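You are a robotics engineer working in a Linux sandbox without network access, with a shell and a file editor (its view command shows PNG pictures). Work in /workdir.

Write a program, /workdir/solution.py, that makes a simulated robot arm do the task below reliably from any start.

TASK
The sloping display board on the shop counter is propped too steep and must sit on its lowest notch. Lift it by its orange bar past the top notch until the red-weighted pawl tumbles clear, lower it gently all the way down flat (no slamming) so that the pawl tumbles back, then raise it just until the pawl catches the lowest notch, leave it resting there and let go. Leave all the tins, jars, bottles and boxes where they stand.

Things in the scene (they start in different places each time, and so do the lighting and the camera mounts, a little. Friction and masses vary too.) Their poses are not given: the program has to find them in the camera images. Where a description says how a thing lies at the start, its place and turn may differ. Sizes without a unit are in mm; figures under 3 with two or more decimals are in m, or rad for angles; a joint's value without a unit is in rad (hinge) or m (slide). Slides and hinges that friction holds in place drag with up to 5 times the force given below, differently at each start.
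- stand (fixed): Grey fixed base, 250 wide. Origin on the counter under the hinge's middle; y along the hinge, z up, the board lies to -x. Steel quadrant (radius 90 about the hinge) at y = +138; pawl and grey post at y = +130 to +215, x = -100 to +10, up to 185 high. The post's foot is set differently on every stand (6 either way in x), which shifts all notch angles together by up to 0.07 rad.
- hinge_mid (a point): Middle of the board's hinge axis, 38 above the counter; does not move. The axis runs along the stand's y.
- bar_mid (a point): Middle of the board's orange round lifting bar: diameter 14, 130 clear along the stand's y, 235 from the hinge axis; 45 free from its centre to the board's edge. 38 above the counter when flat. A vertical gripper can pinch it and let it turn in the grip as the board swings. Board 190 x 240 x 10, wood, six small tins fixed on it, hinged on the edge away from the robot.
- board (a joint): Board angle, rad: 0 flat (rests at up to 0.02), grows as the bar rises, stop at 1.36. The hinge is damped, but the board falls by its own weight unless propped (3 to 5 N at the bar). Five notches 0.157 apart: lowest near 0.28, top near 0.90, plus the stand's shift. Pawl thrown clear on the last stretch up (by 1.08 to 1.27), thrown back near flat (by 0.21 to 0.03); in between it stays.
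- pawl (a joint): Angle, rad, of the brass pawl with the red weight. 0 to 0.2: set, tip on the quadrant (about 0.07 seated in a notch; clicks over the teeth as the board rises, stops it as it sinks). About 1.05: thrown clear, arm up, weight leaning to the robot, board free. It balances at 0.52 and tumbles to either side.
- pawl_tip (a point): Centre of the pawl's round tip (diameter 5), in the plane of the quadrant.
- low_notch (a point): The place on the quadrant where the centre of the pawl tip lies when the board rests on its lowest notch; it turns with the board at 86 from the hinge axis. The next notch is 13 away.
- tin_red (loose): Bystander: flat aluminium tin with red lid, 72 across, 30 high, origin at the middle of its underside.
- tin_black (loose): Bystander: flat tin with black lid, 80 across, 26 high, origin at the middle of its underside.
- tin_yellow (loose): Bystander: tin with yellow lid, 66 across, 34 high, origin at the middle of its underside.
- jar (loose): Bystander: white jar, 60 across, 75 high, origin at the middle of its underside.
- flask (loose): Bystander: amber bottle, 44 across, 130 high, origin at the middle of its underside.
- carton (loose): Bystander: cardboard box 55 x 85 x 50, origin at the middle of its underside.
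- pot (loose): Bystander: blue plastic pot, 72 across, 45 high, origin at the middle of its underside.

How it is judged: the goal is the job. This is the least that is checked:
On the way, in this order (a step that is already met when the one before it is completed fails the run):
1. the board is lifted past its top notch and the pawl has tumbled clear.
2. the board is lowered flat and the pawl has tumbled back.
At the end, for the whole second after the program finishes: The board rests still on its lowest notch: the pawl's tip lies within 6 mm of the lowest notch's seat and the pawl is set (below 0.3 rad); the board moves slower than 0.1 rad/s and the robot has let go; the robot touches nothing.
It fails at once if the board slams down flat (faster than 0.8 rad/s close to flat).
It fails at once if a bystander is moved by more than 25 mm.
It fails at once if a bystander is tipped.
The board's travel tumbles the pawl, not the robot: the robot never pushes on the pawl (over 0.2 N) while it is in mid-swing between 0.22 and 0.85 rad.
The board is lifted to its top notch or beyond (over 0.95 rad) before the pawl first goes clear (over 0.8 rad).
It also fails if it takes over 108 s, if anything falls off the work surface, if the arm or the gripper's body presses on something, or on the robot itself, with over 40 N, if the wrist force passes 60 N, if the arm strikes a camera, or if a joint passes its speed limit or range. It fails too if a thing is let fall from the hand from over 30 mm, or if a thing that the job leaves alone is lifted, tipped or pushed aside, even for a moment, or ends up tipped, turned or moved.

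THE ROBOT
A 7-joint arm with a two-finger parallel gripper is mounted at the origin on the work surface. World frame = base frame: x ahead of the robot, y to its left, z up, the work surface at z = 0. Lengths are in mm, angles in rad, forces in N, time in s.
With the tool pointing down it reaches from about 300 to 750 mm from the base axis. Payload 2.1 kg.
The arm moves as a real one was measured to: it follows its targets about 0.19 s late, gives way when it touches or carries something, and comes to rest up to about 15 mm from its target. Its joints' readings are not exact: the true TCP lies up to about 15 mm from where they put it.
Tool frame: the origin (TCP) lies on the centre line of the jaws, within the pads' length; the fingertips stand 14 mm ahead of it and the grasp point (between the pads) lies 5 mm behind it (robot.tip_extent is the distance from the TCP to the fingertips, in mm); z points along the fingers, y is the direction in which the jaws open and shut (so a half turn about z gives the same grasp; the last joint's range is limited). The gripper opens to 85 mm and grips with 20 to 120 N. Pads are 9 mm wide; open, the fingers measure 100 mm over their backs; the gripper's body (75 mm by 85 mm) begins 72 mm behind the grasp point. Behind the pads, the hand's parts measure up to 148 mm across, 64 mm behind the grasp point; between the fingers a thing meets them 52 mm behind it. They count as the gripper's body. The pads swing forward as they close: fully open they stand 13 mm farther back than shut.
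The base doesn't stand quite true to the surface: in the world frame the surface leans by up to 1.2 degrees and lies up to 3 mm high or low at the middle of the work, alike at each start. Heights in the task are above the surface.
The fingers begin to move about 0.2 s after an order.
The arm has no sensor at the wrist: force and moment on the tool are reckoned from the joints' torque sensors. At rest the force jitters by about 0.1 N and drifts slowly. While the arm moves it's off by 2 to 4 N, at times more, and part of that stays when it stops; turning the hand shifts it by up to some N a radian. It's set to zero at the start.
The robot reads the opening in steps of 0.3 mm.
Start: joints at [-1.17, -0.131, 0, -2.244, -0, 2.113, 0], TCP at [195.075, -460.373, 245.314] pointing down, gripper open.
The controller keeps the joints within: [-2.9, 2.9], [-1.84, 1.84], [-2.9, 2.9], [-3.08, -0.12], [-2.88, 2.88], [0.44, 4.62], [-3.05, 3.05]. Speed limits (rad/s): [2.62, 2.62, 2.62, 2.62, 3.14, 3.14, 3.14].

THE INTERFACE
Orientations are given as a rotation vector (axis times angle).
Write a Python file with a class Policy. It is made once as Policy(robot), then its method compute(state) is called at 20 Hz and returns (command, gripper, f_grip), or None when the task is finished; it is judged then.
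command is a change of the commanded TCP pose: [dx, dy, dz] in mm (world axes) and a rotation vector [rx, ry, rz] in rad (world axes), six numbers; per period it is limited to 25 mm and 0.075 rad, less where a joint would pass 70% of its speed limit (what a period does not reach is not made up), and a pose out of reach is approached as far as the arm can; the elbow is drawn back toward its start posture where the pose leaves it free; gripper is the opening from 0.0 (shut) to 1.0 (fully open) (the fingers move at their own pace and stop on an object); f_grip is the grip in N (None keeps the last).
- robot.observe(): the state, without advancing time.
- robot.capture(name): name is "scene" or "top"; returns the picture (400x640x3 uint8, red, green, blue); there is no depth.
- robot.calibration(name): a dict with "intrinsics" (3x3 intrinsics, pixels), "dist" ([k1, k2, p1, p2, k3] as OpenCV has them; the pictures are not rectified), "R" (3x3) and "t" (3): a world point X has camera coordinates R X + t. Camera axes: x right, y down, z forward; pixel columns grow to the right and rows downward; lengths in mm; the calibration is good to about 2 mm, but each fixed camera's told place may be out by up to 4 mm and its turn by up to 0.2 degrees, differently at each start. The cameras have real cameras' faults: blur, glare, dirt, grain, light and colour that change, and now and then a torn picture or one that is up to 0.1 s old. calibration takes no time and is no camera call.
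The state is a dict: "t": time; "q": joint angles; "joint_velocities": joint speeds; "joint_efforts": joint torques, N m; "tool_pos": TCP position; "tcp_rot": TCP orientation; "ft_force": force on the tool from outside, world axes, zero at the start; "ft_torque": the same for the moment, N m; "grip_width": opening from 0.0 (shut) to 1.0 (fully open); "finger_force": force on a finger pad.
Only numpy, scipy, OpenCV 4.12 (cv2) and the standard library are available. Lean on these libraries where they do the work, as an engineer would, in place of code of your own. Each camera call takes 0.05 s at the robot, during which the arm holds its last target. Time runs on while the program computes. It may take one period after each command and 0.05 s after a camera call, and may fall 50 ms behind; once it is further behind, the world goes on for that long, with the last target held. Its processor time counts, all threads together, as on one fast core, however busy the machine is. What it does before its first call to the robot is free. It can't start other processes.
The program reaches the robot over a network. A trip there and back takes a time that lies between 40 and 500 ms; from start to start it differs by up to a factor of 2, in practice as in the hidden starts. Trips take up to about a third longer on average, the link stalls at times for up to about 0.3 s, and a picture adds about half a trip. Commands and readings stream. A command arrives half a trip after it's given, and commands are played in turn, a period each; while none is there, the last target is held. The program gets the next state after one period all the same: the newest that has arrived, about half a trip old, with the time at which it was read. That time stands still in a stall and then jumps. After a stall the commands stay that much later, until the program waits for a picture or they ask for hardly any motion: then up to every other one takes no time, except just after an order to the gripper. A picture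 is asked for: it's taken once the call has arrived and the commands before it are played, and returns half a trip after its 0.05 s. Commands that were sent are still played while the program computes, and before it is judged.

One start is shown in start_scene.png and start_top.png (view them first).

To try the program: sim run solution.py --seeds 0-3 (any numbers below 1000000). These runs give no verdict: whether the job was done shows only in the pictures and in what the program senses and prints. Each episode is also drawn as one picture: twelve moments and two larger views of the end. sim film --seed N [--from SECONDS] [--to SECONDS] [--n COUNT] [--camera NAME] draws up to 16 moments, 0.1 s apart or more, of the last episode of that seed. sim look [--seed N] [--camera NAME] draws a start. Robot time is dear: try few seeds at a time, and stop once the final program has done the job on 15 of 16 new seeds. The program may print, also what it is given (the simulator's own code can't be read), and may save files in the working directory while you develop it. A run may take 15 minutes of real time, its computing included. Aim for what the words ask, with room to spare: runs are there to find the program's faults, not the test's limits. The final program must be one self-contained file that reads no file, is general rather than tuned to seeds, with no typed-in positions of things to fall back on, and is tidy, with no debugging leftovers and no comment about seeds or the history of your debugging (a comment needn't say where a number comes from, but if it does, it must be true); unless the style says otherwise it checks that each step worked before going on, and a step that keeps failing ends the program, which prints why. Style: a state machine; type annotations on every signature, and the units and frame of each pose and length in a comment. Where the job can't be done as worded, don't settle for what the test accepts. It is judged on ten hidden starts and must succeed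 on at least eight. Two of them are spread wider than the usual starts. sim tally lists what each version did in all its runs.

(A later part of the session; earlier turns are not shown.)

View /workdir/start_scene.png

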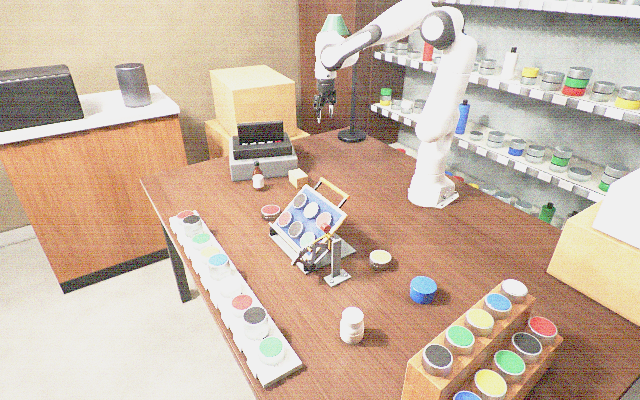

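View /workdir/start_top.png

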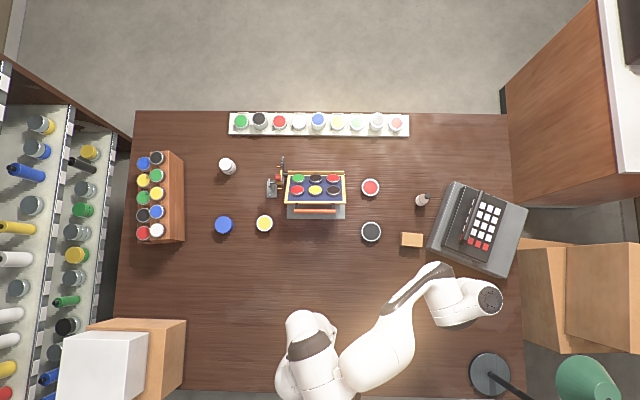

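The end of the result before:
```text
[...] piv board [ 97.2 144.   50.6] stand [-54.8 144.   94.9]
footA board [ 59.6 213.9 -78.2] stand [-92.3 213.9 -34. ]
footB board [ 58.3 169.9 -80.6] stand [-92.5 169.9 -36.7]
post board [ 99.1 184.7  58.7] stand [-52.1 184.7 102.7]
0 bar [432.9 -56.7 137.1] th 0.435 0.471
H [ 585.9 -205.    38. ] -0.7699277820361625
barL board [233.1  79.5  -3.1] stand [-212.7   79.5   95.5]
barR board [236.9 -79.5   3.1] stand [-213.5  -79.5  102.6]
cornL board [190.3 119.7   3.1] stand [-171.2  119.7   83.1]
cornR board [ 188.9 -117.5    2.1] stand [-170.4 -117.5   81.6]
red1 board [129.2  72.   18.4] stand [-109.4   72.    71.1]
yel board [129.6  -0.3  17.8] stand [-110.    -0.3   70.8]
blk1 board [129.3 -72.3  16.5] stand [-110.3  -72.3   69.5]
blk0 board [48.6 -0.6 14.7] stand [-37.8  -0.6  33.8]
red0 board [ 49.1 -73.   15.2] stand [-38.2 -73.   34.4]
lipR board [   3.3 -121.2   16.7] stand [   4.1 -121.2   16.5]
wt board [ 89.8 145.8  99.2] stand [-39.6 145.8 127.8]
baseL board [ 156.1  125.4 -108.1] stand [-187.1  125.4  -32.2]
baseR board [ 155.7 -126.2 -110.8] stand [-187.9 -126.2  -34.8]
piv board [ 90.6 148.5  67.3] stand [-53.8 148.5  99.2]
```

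```bash
cd /workdir; cat > vis.py <<'E'
from __future__ import annotations
import itertools
from dataclasses import dataclass, replace
import cv2, numpy as np
from scipy.optimize import least_squares
from scipy.spatial.transform import Rotation
Array = np.ndarray
HINGE_HEIGHT=38.; BAR_RADIUS=235.

def box(x, y, z):
    return np.array(list(itertools.product(x, y, z)), float)
def drum(centre, radius, length, axis):
    a = np.linspace(0, 2*np.pi, 20, endpoint=False)
    ring = radius*np.c_[np.cos(a), np.sin(a)]
    return np.vstack([np.insert(ring, axis, end, axis=1) for end in (-length/2, length/2)]) + centre
COLOURS = dict(counter=(125,90,75), base=(145,148,150), strut=(45,45,48), wood=(225,185,130), felt=(65,80,135), tin=(95,95,100), rim=(170,170,170),
   red=(215,70,70), yellow=(230,220,100), black=(60,60,60), green=(75,165,90), bar=(240,145,80), weight=(190,65,65), post=(140,142,145), brass=(190,145,70), steel=(95,90,90), lip=(215,175,120))
G=dict(r0=49.,r1=129.,ty=72.,lid=24.,tin=28.,h=19.,f0=14.,f1=177.,fy=107.,lip=19.,lipw=6.,barl=160.,sy=71.,bx=-187.,bz=-32.,top=5.,wx=13.,wz=31.,wr=12.,wl=20.,wy=146.,px=-54.,pz=97.,b0=0.)
def make(G):
    g=type('g',(),G)
    P=[('base','stand',box((g.bx,15),(-125,125),(-38,g.bz)))]
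    P+=[('strut','board',box((-235,-188),(s*g.sy-5,s*g.sy+5),(-4,4))) for s in (-1,1)]
    P+=[('bar','board',drum((-235,0,0),7,g.barl,1)),('wood','board',box((-190,-g.b0),(-120,120),(g.top-10,g.top))),('felt','board',box((-g.f1,-g.f0),(-g.fy,g.fy),(g.top,g.top)))]
    lids=[(-g.r1,-g.ty,'black'),(-g.r1,0,'yellow'),(-g.r1,g.ty,'red'),(-g.r0,-g.ty,'red'),(-g.r0,0,'black'),(-g.r0,g.ty,'green')]
    for x,y,c in lids:
        P+=[('tin','board',drum((x,y,(g.h+g.top)/2),g.tin,g.h-g.top,2)),('rim','board',drum((x,y,g.h),g.tin,0,2)),(c,'board',drum((x,y,g.h),g.lid,0,2))]
    P+=[('lip','board',box((-g.lipw-g.b0,-g.b0),(-120,120),(g.top,g.lip)))]
    P+=[('brass','pawl',box((0,55),(135,141),(-3,3))),('brass','pawl',drum((0,146,0),7,22,1)),('weight','pawl',drum((g.wx,g.wy,g.wz),g.wr,g.wl,1))]
    P+=[('post','post',box((-38,38),(170,214),(-38-g.pz,-33-g.pz))),('post','post',box((-14,14),(180,190),(-38-g.pz,8)))]
    return P
PARTS=make(G)
X,Y,Z,YAW,ROLL,ANGLE,POST,PAWL=range(8)
def rot(axis,a): return Rotation.from_euler(axis,a).as_matrix()
class Camera:
    def __init__(s,cal,slot):
        s.K,s.dist,s.R,s.t=(np.asarray(cal[k],float) for k in ('intrinsics','dist','R','t')); s.slot=slot
    def project(s,pts):
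        c=pts@s.R.T+s.t; x=c[:,:2]/c[:,2:]; r2=(x**2).sum(1,keepdims=True); k1,k2,p1,p2,k3=s.dist
        x=x*(1+r2*(k1+r2*(k2+r2*k3)))+2*x*(x@[p2,p1])[:,None]+r2*[p2,p1]
        return x*s.K.diagonal()[:2]+s.K[:2,2]
def outlines(cam,p):
    S=rot('ZX',[p[YAW],p[ROLL]]); piv=p[:3]+S@[G['px']+p[POST],0,G['pz']]
    F=dict(stand=(S,p[:3]),board=(S@rot('y',p[ANGLE]),p[:3]),post=(S,piv),pawl=(S@rot('y',0.07-p[PAWL]),piv))
    w=[v@F[f][0].T+F[f][1] for _,f,v in PARTS]
    uv=cam.project(np.vstack(w))+p[cam.slot]
    return np.split(uv,np.cumsum([len(v) for v in w])[:-1])
SS=4
def draw(polys,rect,colours,ss=SS):
    x,y,w,h=rect
    im=np.empty((h*ss,w*ss,3),np.uint8); cv2.rectangle(im,(0,0),(w*ss,h*ss),colours['counter'],-1)
    for (c,_,_),uv in zip(PARTS,polys):
        q=np.rint((((uv-(x,y))+.5)*ss-.5)*16).astype(np.int32)
        cv2.fillConvexPoly(im,cv2.convexHull(q),colours[c],cv2.LINE_8,4)
    return cv2.resize(im,(w,h),interpolation=cv2.INTER_AREA).astype(np.float32)
def bounds(polys,m):
    uv=np.vstack(polys); lo=np.maximum(np.floor(uv.min(0))-m,0).astype(int); hi=np.minimum(np.ceil(uv.max(0))+m,(640,400)).astype(int)
    return (*lo.tolist(),*(hi-lo).tolist())
LAB={c:(i,i,i) for i,c in enumerate(COLOURS)}
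OPP=np.array([[.17,.17,.17],[.7,-.7,0],[.4,.4,-.8]],np.float32)
def band(im,fine,coarse):
    o=cv2.transform(im,OPP)
    return cv2.GaussianBlur(o,(0,0),fine)-cv2.blur(o,(coarse,coarse))
def detect(cam,pic):
    mid=np.array([600.,0,HINGE_HEIGHT])
    zone=bounds([cam.project(box((150,950),(-500,500),(0,)))],0); x0,y0,w0,h0=zone
    half=lambda im: cv2.resize(band(im,1.2,21),None,fx=.5,fy=.5,interpolation=cv2.INTER_AREA)
    im=half(pic[y0:y0+h0,x0:x0+w0]); en=(im**2).sum(2); out=[]
    for yaw in np.arange(-1.3,1.31,.1):
        for a in (.45,.7,.95):
            p=np.zeros(12);p[:3]=mid;p[YAW]=yaw;p[ANGLE]=a;p[PAWL]=.07
            o=outlines(cam,p);r=bounds(o,4)
            lab=draw(o,r,LAB,1)[...,0]
            m=cv2.resize((lab>0).astype(np.float32),None,fx=.5,fy=.5,interpolation=cv2.INTER_AREA)
            t=half(draw(o,r,COLOURS,2))*m[...,None]
            sc=cv2.matchTemplate(im,t,cv2.TM_CCORR)/np.sqrt((np.maximum(cv2.matchTemplate(en,m,cv2.TM_CCORR),0)+m.sum())*(t**2).sum())
            _,s,_,loc=cv2.minMaxLoc(sc)
            px=cam.project(mid[None])[0]+2*np.array(loc)+(x0-r[0],y0-r[1])
            ray=cam.R.T@np.r_[cv2.undistortPoints(px.reshape(1,1,2),cam.K,cam.dist).ravel(),1];c=-cam.R.T@cam.t
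            p[:3]=c+ray*(HINGE_HEIGHT-c[2])/ray[2]; out.append((s,p))
    return max(out,key=lambda e:e[0])
class View:
    def __init__(s,cam,pic,p,blur):
        s.cam=cam;s.blur=blur;o=outlines(cam,p);s.rect=x,y,w,h=bounds(o,8);crop=pic[y:y+h,x:x+w]
        lab=draw(o,s.rect,LAB,1)[...,0]
        s.mask=cv2.dilate((lab>0).astype(np.uint8),np.ones((5,5),np.uint8))>0
        nom=np.array(list(COLOURS.values()),float)[lab.astype(int)]
        s.colours={}
        for i,c in enumerate(COLOURS):
            m=(lab==i)&s.mask
            s.colours[c]=tuple(np.median(crop[m],0).tolist()) if m.sum()>3 else COLOURS[c]
        s.seen=band(crop,blur,15)[s.mask]; s.scale=np.sqrt((s.seen**2).mean()); s.crop=crop
    def model(s,p):
        return band(draw(outlines(s.cam,p),s.rect,s.colours),np.hypot(s.blur,.5),15)[s.mask]
    def residual(s,p):
        return ((s.model(p)-s.seen)/s.scale).ravel()
    def match(s,p):
        return np.corrcoef(s.model(p).ravel(),s.seen.ravel())[0,1]
STEP=np.array([1,1,1,.008,.008,.008,1,.04,.3,.3,.3,.3])
def refine(cams,pics,p,free,blurs=(2.5,1.3,.7)):
    p=p.copy();free=list(free)
    mean=np.zeros(12);mean[Z]=38;mean[PAWL]=.07
    wt=np.array([0,0,1/4,0,1/.012,0,1/6,0,1,1,1,1])*1.5
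    for b in blurs:
        V=[View(c,i,p,b) for c,i in zip(cams,pics)];p0=p.copy()
        def full(x):
            q=p0.copy();q[free]+=x*STEP[free];return q
        def f(x):
            q=full(x);r=np.concatenate([v.residual(q) for v in V])
            return np.r_[r/np.sqrt(1+np.abs(r)/.5),(q-mean)*wt]
        def J(x): return np.array([(f(x+e)-f(x-e))/2 for e in np.eye(len(x))]).T
        x=np.zeros(len(free))
        Jx=J(x)
        for it in range(5): x=x-np.linalg.lstsq(Jx,f(x),rcond=None)[0]
        p=full(x)
    return p,V
E
cat > t1.py <<'E'
from vis import *
import pickle,glob,time
cv2.setNumThreads(1)
np.set_printoptions(precision=3,suppress=True,linewidth=170)
res=[];ims=[]
for f in sorted(glob.glob('data/p*.pkl')):
    d=pickle.load(open(f,'rb'));cams=[Camera(d['cal_scene'],slice(8,10)),Camera(d['cal_top'],slice(10,12))]
    pics=[np.mean(d[n][:2],0).astype('f4') for n in('scene','top')]
    t=time.time();s,p0=detect(cams[1],pics[1]);t1=time.time()
    p,V=refine(cams,pics,p0,[0,1,3,5],(3,2));p,V=refine(cams,pics,p,[0,1,2,3,4,5,6,8,9,10,11],(1.5,.8,.8))
    print('%.2f'%s,p0[[0,1,3,5]],p,['%.2f'%v.match(p) for v in V],'%.1f %.1f'%(t1-t,time.time()-t1));res.append(p)
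    ims.append(cv2.hconcat([cv2.resize(a,(300,300),interpolation=cv2.INTER_CUBIC) for v in V for a in (v.crop,draw(outlines(v.cam,p),v.rect,v.colours))]))
pickle.dump(res,open('fits.pkl','wb'))
cv2.imwrite('z.png',cv2.vconcat([ims[i] for i in (0,1,6,8,11)])[...,::-1].clip(0,255).astype('u1'))
E
OMP_NUM_THREADS=1 python3 t1.py
```

View /workdir/z.png

```text
0.86 [ 586.575 -219.778   -0.8      0.45 ] [ 572.642 -193.584   51.186   -0.777   -0.009    0.521   -0.502    0.07    -3.875    2.277    2.132   -1.624] ['0.51', '0.87'] 0.2 0.2
0.82 [639.48  -17.973   0.      0.7  ] [656.022 -19.155  35.992   0.065   0.009   0.579  -0.443   0.07    0.705   0.133  -1.681   1.303] ['0.85', '0.94'] 0.2 0.2
0.78 [678.555 -17.228   0.1     0.7  ] [680.657 -16.105  34.319   0.159   0.008   0.587  -0.043   0.07    2.187  -1.093  -1.852  -1.356] ['0.84', '0.88'] 0.2 0.2
0.85 [643.106  48.483   0.4     0.45 ] [634.391  52.176  31.649   0.431   0.014   0.426   2.246   0.07   -0.275  -1.717   0.462  -0.785] ['0.89', '0.90'] 0.2 0.3
0.84 [651.598 -95.048  -0.4     0.45 ] [654.113 -94.533  35.446  -0.365   0.005   0.475   4.463   0.07    2.012  -1.476  -0.949   1.955] ['0.88', '0.92'] 0.2 0.2
0.83 [682.562  70.026   0.2     0.45 ] [670.389  62.956  38.141   0.201   0.002   0.489   6.656   0.07    0.481   1.162  -1.48    0.414] ['0.83', '0.94'] 0.2 0.3
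0.83 [ 650.152 -133.537   -0.6      0.45 ] [ 656.966 -108.418   39.104   -0.571    0.01     0.458    2.458    0.07    -0.984   -1.615    2.91     1.368] ['0.86', '0.93'] 0.2 0.2
0.82 [ 644.135 -182.445   -0.2      0.7  ] [ 631.264 -175.556   38.161   -0.245    0.008    0.721   -2.178    0.07     0.113    0.       0.318   -0.831] ['0.86', '0.91'] 0.2 0.2
0.82 [655.186  68.122  -0.2     0.45 ] [640.987  65.3    34.804  -0.204   0.01    0.499   7.184   0.07    1.102  -1.258   0.367  -1.113] ['0.84', '0.87'] 0.2 0.3
0.83 [656.694  10.146  -0.1     0.7  ] [671.05   12.183  39.068  -0.045   0.007   0.581   0.655   0.07    1.213  -0.581   0.471   1.424] ['0.76', '0.94'] 0.2 0.3
0.85 [659.788  79.57    0.6     0.7  ] [668.817  93.04   37.964   0.629   0.013   0.531  -3.641   0.07   -0.217  -0.342   0.919  -0.086] ['0.89', '0.93'] 0.2 0.3
0.81 [630.35  -69.489   0.1     0.7  ] [644.225 -64.568  37.873   0.067   0.004   0.595   1.998   0.07   -0.147  -0.096  -0.163   0.826] ['0.82', '0.91'] 0.2 0.2
```

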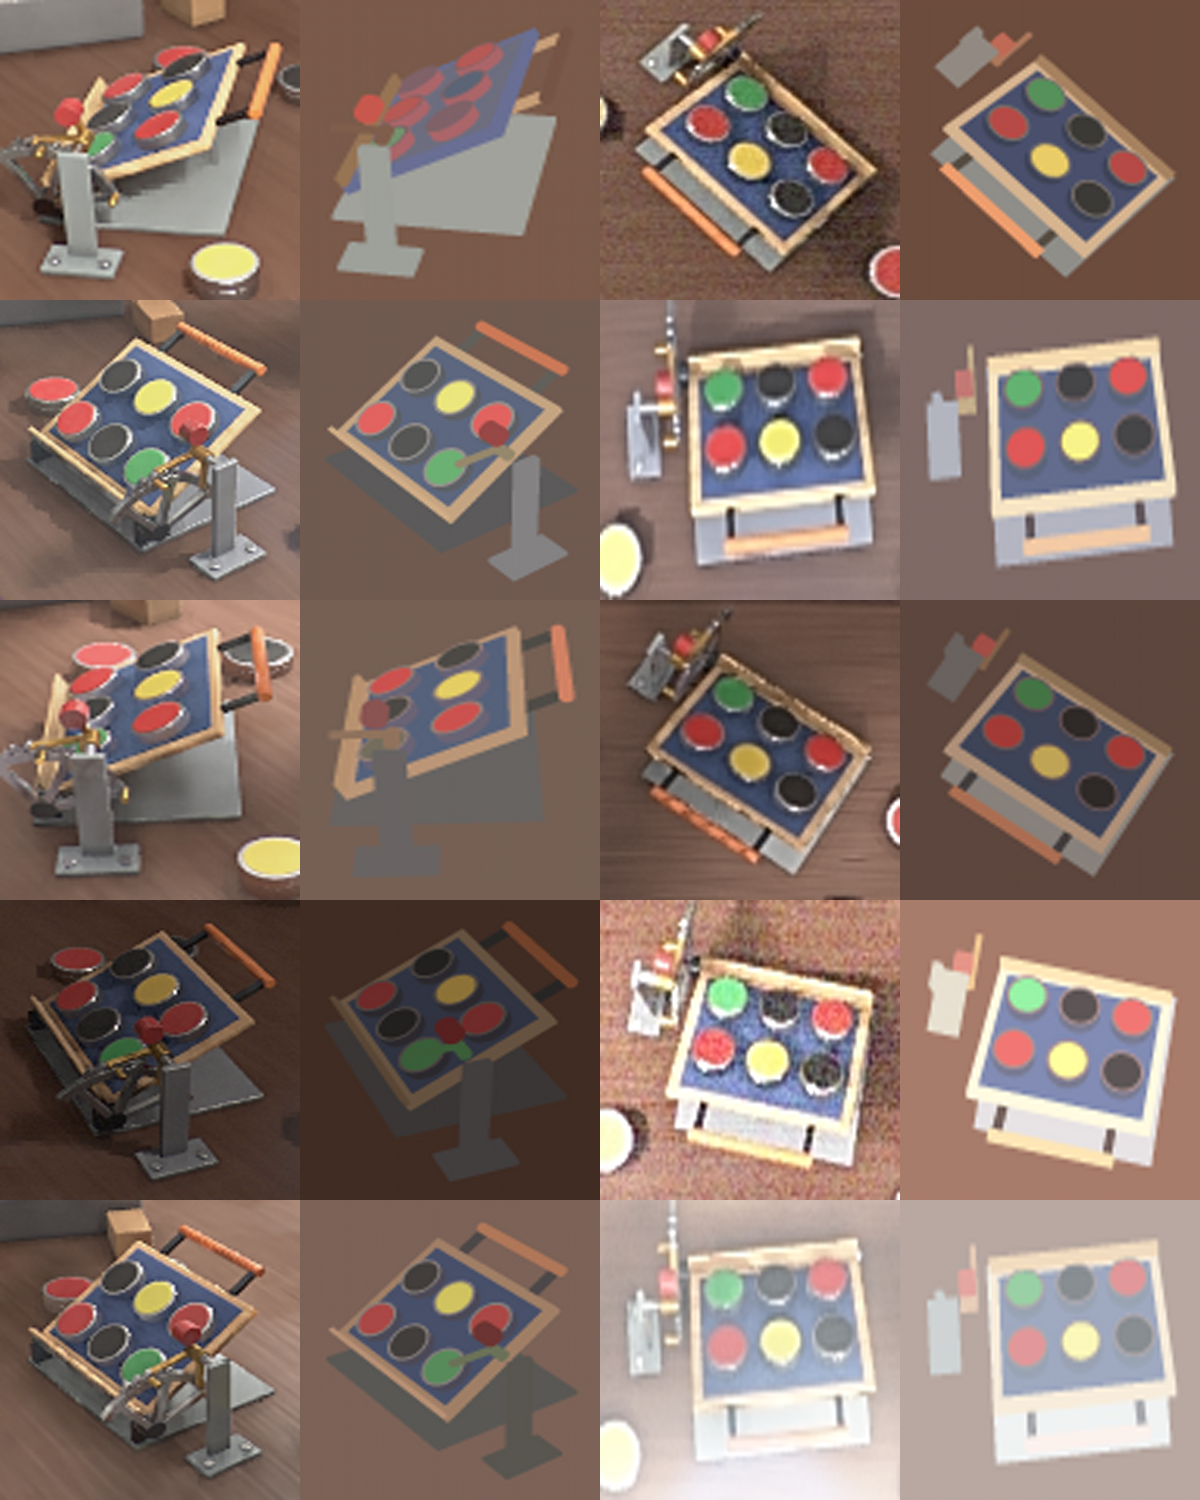

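```bash
cd /workdir; python3 - <<'E'
s=open('vis.py').read()
s=s.replace("""        s.seen=band(crop""","""        if nominal:
            a=band(draw(o,s.rect,COLOURS),3,15)[s.mask];b=band(crop,3,15)[s.mask]
            gain=b.std()/a.std(); s.colours=COLOURS
        s.gain=gain if nominal else 1.
        s.seen=band(crop""").replace("def __init__(s,cam,pic,p,blur):","def __init__(s,cam,pic,p,blur,nominal=False):").replace("return band(draw(outlines(s.cam,p)","return s.gain*band(draw(outlines(s.cam,p)")
s=s.replace("blurs=(2.5,1.3,.7)):","blurs=(2.5,1.3,.7),nominal=False):").replace("View(c,i,p,b)","View(c,i,p,b,nominal)")
s=s.replace("""    P+=[('brass','pawl',box((0""","""    arc=np.linspace(g.q0,g.q1,7)
    for a,b in zip(arc,arc[1:]):
        P+=[('steel','board',np.array([(-r*np.cos(t),y,r*np.sin(t)) for r in (g.qr,88) for t in (a,b) for y in (135,141)]))]
    P+=[('brass','pawl',box((0""").replace("b0=0.)","b0=0.,q0=.4,q1=2.2,qr=74.,al=55.,aa=-.3,pw=14.,py=185.,ph=8.,fw=38.)").replace("box((0,55),(135,141),(-3,3))","box((0,g.al),(135,141),(-3,3))@rot('y',g.aa)").replace("box((-38,38)","box((-g.fw,g.fw)").replace("box((-14,14),(180,190),(-38-g.pz,8))","box((-g.pw,g.pw),(g.py-5,g.py+5),(-38-g.pz,g.ph))")
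s=s.replace("def rot(axis,a): return Rotation.from_euler(axis,a).as_matrix()\n","").replace("def box(","def rot(axis,a): return Rotation.from_euler(axis,a).as_matrix()\ndef box(")
open('vis.py','w').write(s)
s=open('t1.py').read()
s=s.replace("p,V=refine(cams,pics,p0,[0,1,3,5],(3,2));","p,V=refine(cams[1:],pics[1:],p0,[0,1,3,5],(3,2,1.5),True);p,V=refine(cams,pics,p,[0,1,3,5,8,9,10,11],(3,2,1.5),True);")
open('t1.py','w').write(s)
E
OMP_NUM_THREADS=1 python3 t1.py
cat > geo.py <<'E'
import vis
from vis import *
import pickle,glob
np.set_printoptions(precision=3,suppress=True,linewidth=170)
D=[]
for f,p in zip(sorted(glob.glob('data/p*.pkl')),pickle.load(open('fits.pkl','rb'))):
    d=pickle.load(open(f,'rb'));D.append([[Camera(d['cal_scene'],slice(8,10)),Camera(d['cal_top'],slice(10,12))],[np.mean(d[n],0).astype('f4') for n in('scene','top')],p])
keys=[k for k in G if k not in('px','pz','sy','wy')]+['sy','wy'];st={k:(.04 if k in('q0','q1','aa') else 1.) for k in keys}
G0=dict(G)
for it in range(10):
    VS=[]
    for e in D:
        e[2],V=refine(e[0],e[1],e[2],[0,1,2,3,4,5,6,8,9,10,11],(.8,));VS+=[(v,e[2]) for v in V]
    def f(g):
        vis.PARTS=make(g);r=np.concatenate([v.residual(p) for v,p in VS]);return r/np.sqrt(1+abs(r)/.5)
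    J=np.array([(f({**G,k:G[k]+st[k]})-f({**G,k:G[k]-st[k]}))/2 for k in keys]).T;r=f(G)
    x=np.linalg.solve(J.T@J+np.eye(len(keys)),J.T@r)
    for k,v in zip(keys,x):G[k]-=np.clip(1.5*v,-3,3)*st[k]
    vis.PARTS=make(G);print((r**2).mean())
print({k:round(float(v),2) for k,v in G.items()})
for e in D:print(e[2])
for c in COLOURS: print(c,np.median([v.colours[c] for v,_ in VS[0::2]],0),np.median([v.colours[c] for v,_ in VS[1::2]],0))
cv2.imwrite('z.png',cv2.vconcat([cv2.hconcat([cv2.resize(a,(400,400),interpolation=cv2.INTER_CUBIC) for v,p in VS[2*i:2*i+2] for a in (v.crop,draw(outlines(v.cam,p),v.rect,v.colours))]) for i in (0,1,7)])[...,::-1].clip(0,255).astype('u1'))
E
python3 geo.py
```

View /workdir/z.png

```text
0.86 [ 586.575 -219.778   -0.8      0.45 ] [ 582.982 -204.636   38.72    -0.775   -0.001    0.446    1.337    0.07     0.812    0.981    0.644   -1.058] ['0.88', '0.91'] 0.2 0.4
0.82 [639.48  -17.973   0.      0.7  ] [654.483 -19.253  33.677   0.065   0.012   0.579  -0.253   0.07    0.317  -0.336  -1.757   0.813] ['0.87', '0.94'] 0.2 0.4
0.79 [678.648  -4.428   0.2     0.7  ] [675.738 -12.679  38.003   0.155   0.014   0.587   0.673   0.07    0.419  -0.236  -1.017  -2.397] ['0.86', '0.88'] 0.2 0.4
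0.85 [643.106  48.483   0.4     0.45 ] [627.456  48.713  37.454   0.431   0.01    0.436   2.626   0.07   -1.352   0.997  -0.211  -2.065] ['0.90', '0.90'] 0.2 0.4
0.81 [ 647.068 -103.542   -0.4      0.45 ] [648.17  -96.62   40.785  -0.365  -0.001   0.481   5.338   0.07    0.87    0.657  -1.47    0.897] ['0.89', '0.92'] 0.2 0.4
0.83 [682.562  70.026   0.2     0.45 ] [676.416  67.337  31.666   0.202   0.008   0.48    6.548   0.07    1.31   -1.848  -0.702   1.417] ['0.85', '0.94'] 0.2 0.4
0.84 [ 658.974 -120.554   -0.5      0.45 ] [ 651.854 -119.714   36.663   -0.571    0.002    0.455    2.999    0.07    -0.512   -0.445    0.269    0.026] ['0.86', '0.93'] 0.2 0.4
0.81 [ 644.135 -182.445   -0.2      0.7  ] [ 627.077 -181.7     36.45    -0.246    0.003    0.722   -1.994    0.07    -0.046    0.505   -1.072   -1.954] ['0.87', '0.91'] 0.2 0.4
0.82 [655.186  68.122  -0.2     0.45 ] [645.852  63.031  33.546  -0.203   0.011   0.494   6.517   0.07    2.697  -1.755  -0.196  -0.099] ['0.87', '0.87'] 0.2 0.4
0.83 [656.694  10.146   0.      0.7  ] [669.101   9.385  39.152  -0.045   0.005   0.583   0.665   0.07    1.177   0.039  -0.158   0.989] ['0.79', '0.94'] 0.2 0.4
0.85 [659.788  79.57    0.6     0.7  ] [665.22   87.623  39.376   0.629   0.011   0.542  -3.439   0.07   -0.169   1.313  -0.2    -0.716] ['0.89', '0.93'] 0.2 0.4
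0.81 [630.35  -69.489   0.1     0.7  ] [642.284 -64.841  33.133   0.066   0.007   0.597   2.33    0.07   -0.588  -1.081  -0.229   0.192] ['0.85', '0.91'] 0.2 0.4
0.07740471
0.074399754
0.07523372
0.07550952
0.07579771
0.075712554
0.07555959
0.075646825
0.07570978
0.075584985
{'r0': 49.03, 'r1': 129.5, 'ty': 72.04, 'lid': 25.96, 'tin': 31.23, 'h': 19.74, 'f0': 15.59, 'f1': 178.3, 'fy': 106.27, 'lip': 22.75, 'lipw': 6.74, 'barl': 157.37, 'sy': 70.05, 'bx': -185.03, 'bz': -29.12, 'top': 4.84, 'wx': 13.08, 'wz': 32.95, 'wr': 12.15, 'wl': 19.36, 'wy': 144.85, 'px': -54.0, 'pz': 97.0, 'b0': 1.56, 'q0': 0.37, 'q1': 1.92, 'qr': 65.65, 'al': 57.64, 'aa': -0.19, 'pw': 14.17, 'py': 184.0, 'ph': 5.78, 'fw': 37.13}
[ 585.039 -202.289   33.764   -0.774    0.002    0.456    2.244    0.07     1.13    -0.246    1.111   -0.651]
[649.602 -21.117  36.52    0.062   0.008   0.589  -0.746   0.07   -0.642   1.458  -2.107   0.004]
[679.534  -8.053  33.889   0.154   0.014   0.586  -0.964   0.07    0.54   -2.036   0.099  -1.675]
[631.99   52.743  35.399   0.431   0.011   0.437   1.821   0.07   -0.976  -0.259   0.704  -1.068]
[647.9   -94.335  33.469  -0.364  -0.      0.486   5.46    0.07    0.506  -1.208  -0.941   0.573]
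[671.932  68.307  31.381   0.202   0.006   0.488   6.462   0.07   -0.006  -1.271  -0.396   0.49 ]
[ 649.975 -124.556   33.997   -0.572   -0.004    0.464    3.006    0.07    -0.063   -0.089   -0.862   -0.343]
[ 635.397 -179.922   31.956   -0.244    0.004    0.719   -3.227    0.07     1.578   -1.245   -0.629   -0.191]
[641.799  67.004  33.32   -0.204   0.011   0.504   6.684   0.07    0.946  -1.623   0.738  -0.872]
[664.706   8.737  37.25   -0.046   0.001   0.59    0.416   0.07    0.102   0.382  -0.213  -0.009]
[665.638  91.708  35.044   0.63    0.012   0.54   -4.293   0.07   -0.754  -0.246   0.652  -0.805]
[644.023 -63.968  36.411   0.066   0.005   0.598   1.38    0.07   -0.348  -0.264  -0.021   0.771]
counter [122.667  93.833  81.833] [125.     98.667  83.083]
base [99.5 96.  93.5] [146.167 143.833 142.5  ]
strut [78.417 74.    72.083] [90.    82.167 79.5  ]
wood [205.833 173.25  139.167] [237.333 207.667 174.417]
felt [ 94.833 106.5   135.167] [102.583 104.833 139.333]
tin [ 87.667  90.75  109.25 ] [ 87.083  87.25  111.917]
rim [105.917 110.417 122.75 ] [101.5    99.5   110.417]
red [220.667  90.667  88.167] [211.5    93.333  94.   ]
yellow [235.667 222.    116.5  ] [244.5 237.5 129.5]
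black [82.167 78.5   75.   ] [71.5   69.5   69.667]
green [109.917 175.5   119.5  ] [104.75  162.833 114.167]
bar [213.083 132.25   97.417] [233.417 159.    122.833]
weight [151.333  75.25   72.417] [183.417 119.167 112.333]
post [126.417 121.    121.167] [170.    162.833 165.583]
brass [154.833 124.583  89.083] [188.    155.    120.417]
steel [114.667 104.167  96.5  ] [125.833 111.667 107.333]
lip [192.25  152.75  118.083] [190.833 152.    120.583]
```

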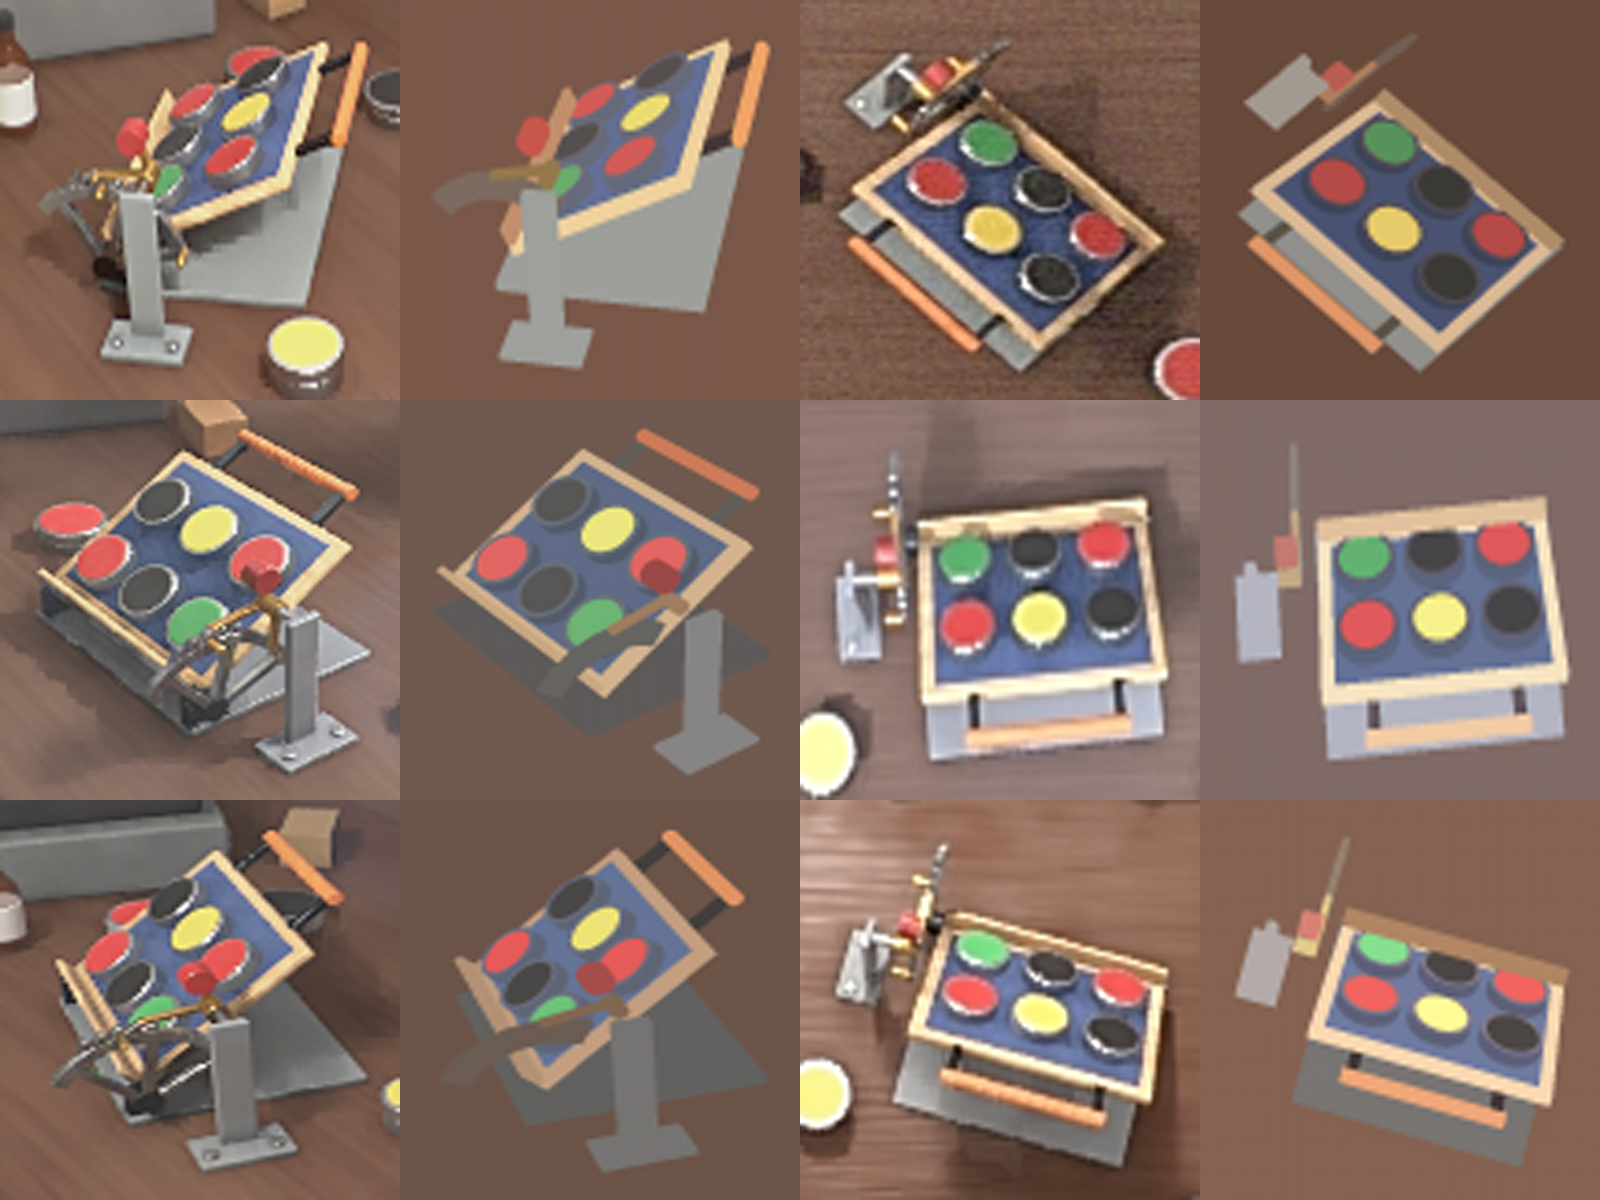

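```bash
cd /workdir; cat > part_vision.py <<'E'
"""Re-prop a ratcheted display board on its lowest notch.

Units are mm, rad, N and s throughout.  Frames:
  world  the robot's base frame, z up.
  stand  origin at the middle of the hinge axis, y along it, the board toward -x.
  board  the stand frame turned about its y by the board angle.
  post   the stand frame moved to the pawl's pivot axis.
  pawl   the post frame turned about its y with the pawl (aligned when seated).
"Arm" positions are world positions as the joints report them; they differ from
the true ones by an offset that is found by touching the bar.
"""
from __future__ import annotations

import itertools
from collections import deque
from collections.abc import Callable, Generator, Sequence
from enum import Enum, auto
from typing import Any

import cv2
import numpy as np
from scipy.optimize import least_squares
from scipy.spatial.transform import Rotation

Array = np.ndarray
Rect = tuple[int, int, int, int]  # left, top, width, height, pixels
Palette = dict[str, tuple[float, ...]]  # red, green, blue by material
Order = tuple[Array, float, float]  # pose change (mm, rad, world), opening 0..1, grip N

# The mechanism.
HINGE_HEIGHT = 38.0  # mm above the counter
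BAR_ARM = 235.0  # mm from the hinge axis to the bar's centre
BAR_RADIUS = 7.0  # mm
NOTCH_PITCH = 0.157  # rad
LOW_NOTCH = 0.28  # rad, board angle on the lowest notch with the post unshifted
NOTCH_PER_SHIFT = 0.011  # rad of notch angle per mm of post shift along the stand's x
PAWL_PIVOT = np.array([-54.0, 0.0, 97.0])  # mm, stand frame, post unshifted
PAWL_SET, PAWL_CLEAR = 0.07, 1.05  # rad


# --------------------------------------------------------------------------- model

def turn(axes: str, angles: float | Sequence[float]) -> Array:
    """Rotation matrix from Euler angles (rad)."""
    return Rotation.from_euler(axes, angles).as_matrix()


def box(x: Sequence[float], y: Sequence[float], z: Sequence[float]) -> Array:
    """Corners of a box from its extents (mm, the caller's frame)."""
    return np.array(list(itertools.product(x, y, z)), float)


def drum(centre: Sequence[float], radius: float, length: float, axis: int) -> Array:
    """Rim points of a cylinder along a coordinate axis (mm, the caller's frame)."""
    around = np.linspace(0, 2 * np.pi, 20, endpoint=False)
    ring = radius * np.c_[np.cos(around), np.sin(around)]
    ends = [np.insert(ring, axis, end, axis=1) for end in (-length / 2, length / 2)]
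    return np.vstack(ends) + centre


def build_parts() -> list[tuple[str, str, Array]]:
    """The display as convex parts, back to front: material, frame, points (mm, in that frame).

    Sizes that the task does not give were measured in the cameras' pictures.
    """
    parts = [("base", "stand", box((-186, 15), (-125, 125), (-38, -30)))]
    parts += [("strut", "board", box((-235, -188), (y - 5, y + 5), (-4, 4))) for y in (-70, 70)]
    parts += [("bar", "board", drum((-BAR_ARM, 0, 0), BAR_RADIUS, 158, 1)),
              ("wood", "board", box((-190, -1), (-120, 120), (-5, 5))),
              ("felt", "board", box((-178, -15), (-106, 106), (5,)))]
    lids = ("black", "yellow", "red", "red", "black", "green")
    for lid, (x, y) in zip(lids, itertools.product((-129.5, -49), (-72, 0, 72))):
        parts += [("tin", "board", drum((x, y, 12.3), 30, 14.6, 2)),
                  (lid, "board", drum((x, y, 19.6), 26, 0, 2))]
    parts.append(("lip", "board", box((-8, -1), (-120, 120), (5, 22))))
    for sector in itertools.pairwise(np.linspace(0.37, 1.92, 7)):
        parts.append(("steel", "board",
                      np.vstack([box((-88, -68), (135, 141), (0,)) @ turn("y", -a) for a in sector])))
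    parts += [("brass", "pawl", box((0, 57), (135, 141), (-3, 3)) @ turn("y", -0.19)),
              ("brass", "pawl", drum((0, 146, 0), 7, 22, 1)),
              ("weight", "pawl", drum((13, 145, 33), 12, 19.5, 1)),
              ("post", "post", box((-37, 37), (170, 214), (-135, -130))),
              ("post", "post", box((-14, 14), (179, 189), (-135, 6)))]
    return parts


PARTS = build_parts()
COLOURS: Palette = {
    "counter": (125, 92, 78), "base": (140, 140, 140), "strut": (55, 55, 55),
    "bar": (235, 145, 90), "wood": (222, 187, 142), "felt": (75, 88, 135),
    "tin": (90, 90, 105), "black": (65, 65, 65), "yellow": (235, 225, 110),
    "red": (215, 78, 78), "green": (88, 168, 100), "lip": (200, 160, 118),
    "steel": (112, 104, 98), "brass": (180, 140, 85), "weight": (180, 72, 70),
    "post": (145, 143, 143)}
LABELS: Palette = {name: (i, i, i) for i, name in enumerate(COLOURS)}

# A layout is one vector that places the whole display: the hinge's middle (mm, world),
# the stand's yaw and roll (rad, world), the board angle (rad), the post's shift (mm,
# stand x), the pawl angle (rad), and each camera's calibration error (pixels).
HINGE = slice(0, 3)
YAW, ROLL, ANGLE, POST, PAWL = range(3, 8)
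SLIP = {"scene": [8, 9], "top": [10, 11]}
LAYOUT_STEP = np.array([1, 1, 1, 0.01, 0.01, 0.01, 1.5, 0.05, 0.4, 0.4, 0.4, 0.4])


def stand_axes(layout: Array) -> Array:
    """The stand's axes as columns, world frame."""
    return turn("ZX", [layout[YAW], layout[ROLL]])


def changed(layout: Array, index: int | slice | list[int], value: float | Array) -> Array:
    """A copy of a layout with some entries replaced."""
    result = layout.copy()
    result[index] = value
    return result


# -------------------------------------------------------------------------- vision

class Camera:
    """A calibrated fixed camera."""

    def __init__(self, name: str, calibration: dict[str, Any]) -> None:
        self.name = name
        self.matrix, self.dist, self.rotation, self.shift = (
            np.asarray(calibration[key], float) for key in ("intrinsics", "dist", "R", "t"))

    def project(self, points: Array) -> Array:
        """Pixels of points (mm, world)."""
        local = points.reshape(-1, 3) @ self.rotation.T + self.shift
        pixels, _ = cv2.projectPoints(local, np.zeros(3), np.zeros(3), self.matrix, self.dist)
        return pixels.reshape(-1, 2)

    def point_at(self, pixel: Array, height: float) -> Array:
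        """The point (mm, world) seen at a pixel, given its height (mm, world z)."""
        flat = cv2.undistortPoints(pixel.reshape(1, 1, 2), self.matrix, self.dist).ravel()
        ray, eye = self.rotation.T @ np.r_[flat, 1], -self.rotation.T @ self.shift
        return eye + ray * (height - eye[2]) / ray[2]

    def outlines(self, layout: Array) -> list[Array]:
        """Pixels of every part's points."""
        stand, hinge = stand_axes(layout), layout[HINGE]
        pivot = hinge + stand @ (PAWL_PIVOT + (layout[POST], 0, 0))
        frames = {"stand": (stand, hinge), "post": (stand, pivot),
                  "board": (stand @ turn("y", layout[ANGLE]), hinge),
                  "pawl": (stand @ turn("y", PAWL_SET - layout[PAWL]), pivot)}
        points = [part @ frames[frame][0].T + frames[frame][1] for _, frame, part in PARTS]
        pixels = self.project(np.vstack(points)) + layout[SLIP[self.name]]
        return np.split(pixels, np.cumsum([len(part) for part in points])[:-1])


def bounds(outlines: list[Array], margin: int) -> Rect:
    """The part of the picture around some outlines."""
    pixels = np.vstack(outlines)
    low = np.clip(pixels.min(0) - margin, 0, (620, 380)).astype(int)
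    high = np.clip(pixels.max(0) + margin + 1, low + 20, (640, 400)).astype(int)
    return (*low.tolist(), *(high - low).tolist())


def crop(picture: Array, rect: Rect) -> Array:
    left, top, width, height = rect
    return picture[top:top + height, left:left + width]


def draw(outlines: list[Array], rect: Rect, palette: Palette, oversample: int = 5) -> Array:
    """Paint the parts into a patch of the picture."""
    left, top, width, height = rect
    canvas = np.empty((height * oversample, width * oversample, 3), np.uint8)
    cv2.rectangle(canvas, (0, 0), canvas.shape[1::-1], palette["counter"], cv2.FILLED)
    for (material, _, _), pixels in zip(PARTS, outlines):
        fine = np.rint(((pixels - (left, top) + 0.5) * oversample - 0.5) * 16).astype(np.int32)
        cv2.fillConvexPoly(canvas, cv2.convexHull(fine), palette[material], cv2.LINE_8, 4)
    return cv2.resize(canvas, (width, height), interpolation=cv2.INTER_AREA).astype(np.float32)


def contrast(picture: Array, blur: float, surround: int = 15) -> Array:
    """Local brightness, red-green and yellow-blue contrast, which glare and shade barely shift."""
    opponent = cv2.transform(picture, np.array([[0.17, 0.17, 0.17], [0.7, -0.7, 0], [0.4, 0.4, -0.8]]))
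    return cv2.GaussianBlur(opponent, (0, 0), blur) - cv2.blur(opponent, (surround, surround))


def soften(error: Array) -> Array:
    """Tame the large errors that clutter and the gripper cause."""
    return error / np.sqrt(1 + 2 * np.abs(error))


class View:
    """One picture, ready to be compared with drawings of layouts near a given one."""

    def __init__(self, camera: Camera, picture: Array, layout: Array, blur: float,
                 learn_colours: bool) -> None:
        self.camera, self.blur = camera, blur
        outlines = camera.outlines(layout)
        self.rect = bounds(outlines, 8)
        patch = crop(picture, self.rect)
        labels = draw(outlines, self.rect, LABELS, 1)[..., 0]
        self.mask = cv2.dilate((labels > 0).astype(np.uint8), np.ones((5, 5), np.uint8)) > 0
        self.palette = dict(COLOURS)
        for label, material in enumerate(COLOURS):
            pixels = patch[self.mask & (labels == label)]
            if learn_colours and len(pixels) > 3:
                self.palette[material] = tuple(np.median(pixels, 0).tolist())
        seen = contrast(patch, blur)[self.mask].ravel()
        self.seen = seen / (seen.std() + 1e-3)
        self.gain = 1 / (seen.std() + 1e-3 if learn_colours else self.drawn(layout).std())

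    def drawn(self, layout: Array) -> Array:
        patch = draw(self.camera.outlines(layout), self.rect, self.palette)
        return contrast(patch, float(np.hypot(self.blur, 0.5)))[self.mask].ravel()

    def error(self, layout: Array) -> Array:
        return soften(self.gain * self.drawn(layout) - self.seen)

    def match(self, layout: Array) -> float:
        """Correlation of drawing and picture."""
        drawn = self.drawn(layout)
        return float(drawn @ self.seen / (np.linalg.norm(drawn) * np.linalg.norm(self.seen) + 1e-6))


def refine(pictures: dict[Camera, Array], layout: Array, free: list[int], blurs: Sequence[float],
           learn_colours: bool) -> Array:
    """Fit some entries of a layout to the pictures by damped Gauss-Newton steps, coarse to fine."""
    steps = np.diag(LAYOUT_STEP)[free]
    for blur in blurs:
        views = [View(camera, picture, layout, blur, learn_colours) for camera, picture in pictures.items()]

        def error(trial: Array) -> Array:
            return np.concatenate([view.error(trial) for view in views])

        slopes = np.array([error(layout + step) - error(layout - step) for step in steps]) / 2
        solver = np.linalg.solve(slopes @ slopes.T + 0.1 * np.eye(len(free)), slopes)
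        for _ in range(5):
            layout = layout - (solver @ error(layout)) @ steps
    return layout


def search_counter(camera: Camera, picture: Array) -> Array:
    """A rough layout: the best template match within the arm's reach, seen from above."""
    def halve(image: Array) -> Array:
        return cv2.resize(image, None, fx=0.5, fy=0.5, interpolation=cv2.INTER_AREA)

    reach = box((150, 1000), (-550, 550), (HINGE_HEIGHT,))  # mm, world
    middle = reach.mean(0)  # mm, world: where the templates are drawn
    zone = bounds([camera.project(reach)], 0)
    seen = halve(contrast(crop(picture, zone), 1.2, 21))
    energy = (seen ** 2).sum(2)
    best_score, best = -np.inf, np.zeros(12)
    for yaw, angle in itertools.product(np.arange(-1.4, 1.45, 0.1), (0.45, 0.7, 0.95)):
        layout = np.r_[middle, yaw, 0, angle, 0, PAWL_SET, np.zeros(4)]
        outlines = camera.outlines(layout)
        rect = bounds(outlines, 4)
        mask = halve(np.sign(draw(outlines, rect, LABELS, 1)[..., 0]))
        template = halve(contrast(draw(outlines, rect, COLOURS, 2), 1.2, 21)) * mask[..., None]
        under = np.maximum(cv2.matchTemplate(energy, mask, cv2.TM_CCORR), 0) + mask.sum()
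        scores = cv2.matchTemplate(seen, template, cv2.TM_CCORR) / np.sqrt(under * (template ** 2).sum())
        _, score, _, place = cv2.minMaxLoc(scores)
        if score > best_score:
            pixel = camera.project(middle)[0] + 2 * np.array(place) + zone[:2] - rect[:2]
            best_score, best = score, changed(layout, HINGE, camera.point_at(pixel, HINGE_HEIGHT))
    return best


def triangulate(cameras: Sequence[Camera], layout: Array) -> Array:
    """Move the hinge to where the cameras and its known height agree best, keeping its pixels."""
    pixels = {camera: camera.project(layout[HINGE])[0] + layout[SLIP[camera.name]] for camera in cameras}

    def error(hinge: Array) -> Array:  # 3 mm of height weigh as much as one pixel
        slips = [pixel - camera.project(hinge)[0] for camera, pixel in pixels.items()]
        return np.r_[np.concatenate(slips), (hinge[2] - HINGE_HEIGHT) / 3]

    layout = changed(layout, HINGE, least_squares(error, layout[HINGE]).x)
    for camera, pixel in pixels.items():
        layout[SLIP[camera.name]] = pixel - camera.project(layout[HINGE])[0]
    return layout


def locate_display(pictures: dict[Camera, Array]) -> tuple[Array, float]:
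    """The layout, and the poorer of its correlations with the two pictures."""
    above = {camera: picture for camera, picture in pictures.items() if camera.name == "top"}
    layout = search_counter(*next(iter(above.items())))
    layout = refine(above, layout, [0, 1, YAW, ANGLE], (3, 2, 1.5), False)
    free = [YAW, ANGLE, *SLIP["scene"], *SLIP["top"]]
    layout = refine(pictures, layout, free, (3, 2, 1.5), False)
    layout = triangulate(list(pictures), layout)
    layout = refine(pictures, layout, free + [ROLL, POST], (1.5, 0.8, 0.8), True)
    layout = triangulate(list(pictures), layout)
    return layout, min(View(camera, picture, layout, 1.2, True).match(layout)
                       for camera, picture in pictures.items())


def measure_angle(pictures: dict[Camera, Array], layout: Array) -> float:
    """The board angle (rad), searched near the layout's."""
    views = [View(camera, picture, layout, 1.5, False) for camera, picture in pictures.items()]
    trials = [changed(layout, ANGLE, layout[ANGLE] + step) for step in np.arange(-0.24, 0.25, 0.03)]
    layout = max(trials, key=lambda trial: sum(view.match(trial) for view in views))
    layout = refine(pictures, layout, [ANGLE], (1.5,), False)
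    return float(refine(pictures, layout, [ANGLE], (0.8, 0.8), True)[ANGLE])


def pawl_evidence(pictures: dict[Camera, Array], layout: Array) -> float:
    """Where the red weight is seen: about +1 for thrown clear, -1 for set, 0 if it is hidden."""
    agreement, weight = 0.0, 1e-6
    for camera, picture in pictures.items():
        rect = bounds(camera.outlines(layout), 8)
        images = [draw(camera.outlines(changed(layout, PAWL, pawl)), rect, COLOURS)
                  for pawl in (PAWL_SET, PAWL_CLEAR)] + [crop(picture, rect)]
        when_set, when_clear, seen = (contrast(image, 1.0, 31)[..., 1] for image in images)
        mean, half = (when_clear + when_set) / 2, (when_clear - when_set) / 2
        gain = max((seen * mean).sum() / (mean ** 2).sum(), 0.1)
        agreement += ((seen / gain - mean) * half).sum()
        weight += (half ** 2).sum()
    return float(agreement / weight)

E
cat > t2.py <<'E'
from part_vision import *
import pickle,glob,time
cv2.setNumThreads(1)
np.set_printoptions(precision=3,suppress=True,linewidth=170)
for f in sorted(glob.glob('data/p*.pkl')):
  d=pickle.load(open(f,'rb'))
  for k in (0,2):
    P={Camera(n,d['cal_'+n]):d[n][k].astype('f4') for n in('scene','top')}
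    t=time.process_time();p,m=locate_display(P);t1=time.process_time()
    low=LOW_NOTCH+NOTCH_PER_SHIFT*p[POST]
    print(p,'%.2f k=%.2f'%(m,(p[ANGLE]-low)/.157),'%.1fs'%(t1-t),['%.2f'%pawl_evidence({c:i},p) for c,i in P.items()],'%.3f'%measure_angle(P,changed(p,ANGLE,p[ANGLE]+.1)))
E
OMP_NUM_THREADS=1 python3 t2.py
```

```text
[ 584.204 -203.116   37.128   -0.774   -0.       0.453    1.974    0.07     0.989    0.635    0.886   -0.782] 0.89 k=0.96 0.6s ['-1.13', '-1.76'] 0.453
[ 584.139 -203.136   37.104   -0.773   -0.       0.453    2.046    0.07     0.986    0.646    0.889   -0.774] 0.89 k=0.96 0.6s ['-1.13', '-1.75'] 0.453
[654.06  -13.789  37.335   0.063   0.012   0.582  -0.698   0.07   -0.731   0.113  -0.391   0.945] 0.90 k=1.97 0.6s ['-1.11', '-1.06'] 0.582
[654.062 -13.749  37.336   0.063   0.012   0.582  -0.94    0.07   -0.723   0.115  -0.385   0.934] 0.89 k=1.99 0.6s ['-1.13', '-1.07'] 0.582
[680.31   -8.201  39.956   0.156   0.013   0.585  -0.552   0.07    0.797  -0.626   0.059  -1.233] 0.87 k=1.98 0.6s ['-1.10', '-0.89'] 0.585
[680.342  -8.288  39.898   0.156   0.013   0.585  -0.409   0.07    0.784  -0.606   0.065  -1.209] 0.86 k=1.97 0.6s ['-1.24', '-0.87'] 0.586
[635.562  51.18   37.728   0.434   0.009   0.434   2.159   0.07    0.209   0.144   0.253  -0.166] 0.90 k=0.83 0.6s ['-1.53', '-0.95'] 0.434
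[635.553  51.213  37.756   0.434   0.009   0.433   2.328   0.07    0.208   0.133   0.245  -0.171] 0.91 k=0.81 0.6s ['-1.47', '-0.96'] 0.433
[645.793 -91.794  38.238  -0.365  -0.002   0.488   5.571   0.07   -0.366  -0.201  -0.333   0.352] 0.91 k=0.93 0.6s ['-0.87', '-0.85'] 0.489
[645.786 -91.852  38.255  -0.366  -0.002   0.488   5.77    0.07   -0.372  -0.21   -0.342   0.356] 0.90 k=0.92 0.6s ['-0.89', '-0.85'] 0.488
[670.941  68.784  37.33    0.2     0.003   0.49    6.544   0.07   -0.367   0.196  -0.117   0.545] 0.86 k=0.88 0.6s ['-0.85', '-0.65'] 0.490
[671.02   68.726  37.395   0.2     0.003   0.489   6.713   0.07   -0.361   0.172  -0.13    0.524] 0.86 k=0.86 0.6s ['-0.82', '-0.76'] 0.488
[ 651.691 -120.901   37.501   -0.572   -0.004    0.466    2.83     0.07    -0.16     0.188    0.011    0.258] 0.88 k=0.98 0.6s ['-0.86', '-1.69'] 0.466
[ 651.762 -120.885   37.51    -0.571   -0.004    0.465    2.813    0.07    -0.175    0.181   -0.002    0.271] 0.89 k=0.98 0.6s ['-0.86', '-1.89'] 0.465
[ 632.561 -175.831   38.054   -0.246    0.004    0.723   -2.662    0.07     0.445    0.072    0.3     -0.459] 0.90 k=3.01 0.5s ['-1.08', '-0.89'] 0.723
[ 632.578 -175.887   38.068   -0.246    0.004    0.723   -2.717    0.07     0.446    0.066    0.298   -0.463] 0.90 k=3.01 0.5s ['-1.08', '-0.88'] 0.722
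[640.156  65.688  38.405  -0.204   0.006   0.506   7.187   0.07    0.826  -0.003   0.553  -1.004] 0.89 k=0.93 0.6s ['-1.01', '-0.45'] 0.505
[640.16   65.684  38.375  -0.204   0.006   0.506   7.06    0.07    0.824   0.008   0.56   -0.997] 0.89 k=0.95 0.6s ['-1.01', '-0.53'] 0.506
[665.162   9.976  37.562  -0.046   0.      0.588   0.54    0.07   -0.007   0.172   0.104   0.095] 0.82 k=1.93 0.6s ['-0.82', '-1.41'] 0.588
[665.171  10.008  37.56   -0.046   0.001   0.588   0.611   0.07   -0.009   0.172   0.102   0.098] 0.82 k=1.92 0.6s ['-0.82', '-1.41'] 0.588
[668.385  90.326  37.474   0.63    0.011   0.538  -4.298   0.07    0.192   0.233   0.315  -0.109] 0.89 k=1.94 0.6s ['-0.77', '-1.37'] 0.538
[668.375  90.34   37.48    0.63    0.011   0.538  -4.228   0.07    0.191   0.23    0.313  -0.11 ] 0.89 k=1.94 0.6s ['-0.77', '-1.35'] 0.538
[643.056 -64.795  37.434   0.066   0.003   0.598   1.692   0.07   -0.475   0.145  -0.187   0.612] 0.87 k=1.91 0.6s ['-0.97', '-1.46'] 0.598
[642.965 -64.869  37.418   0.066   0.003   0.598   1.6     0.07   -0.482   0.15   -0.187   0.622] 0.87 k=1.91 0.6s ['-0.98', '-1.27'] 0.598
```

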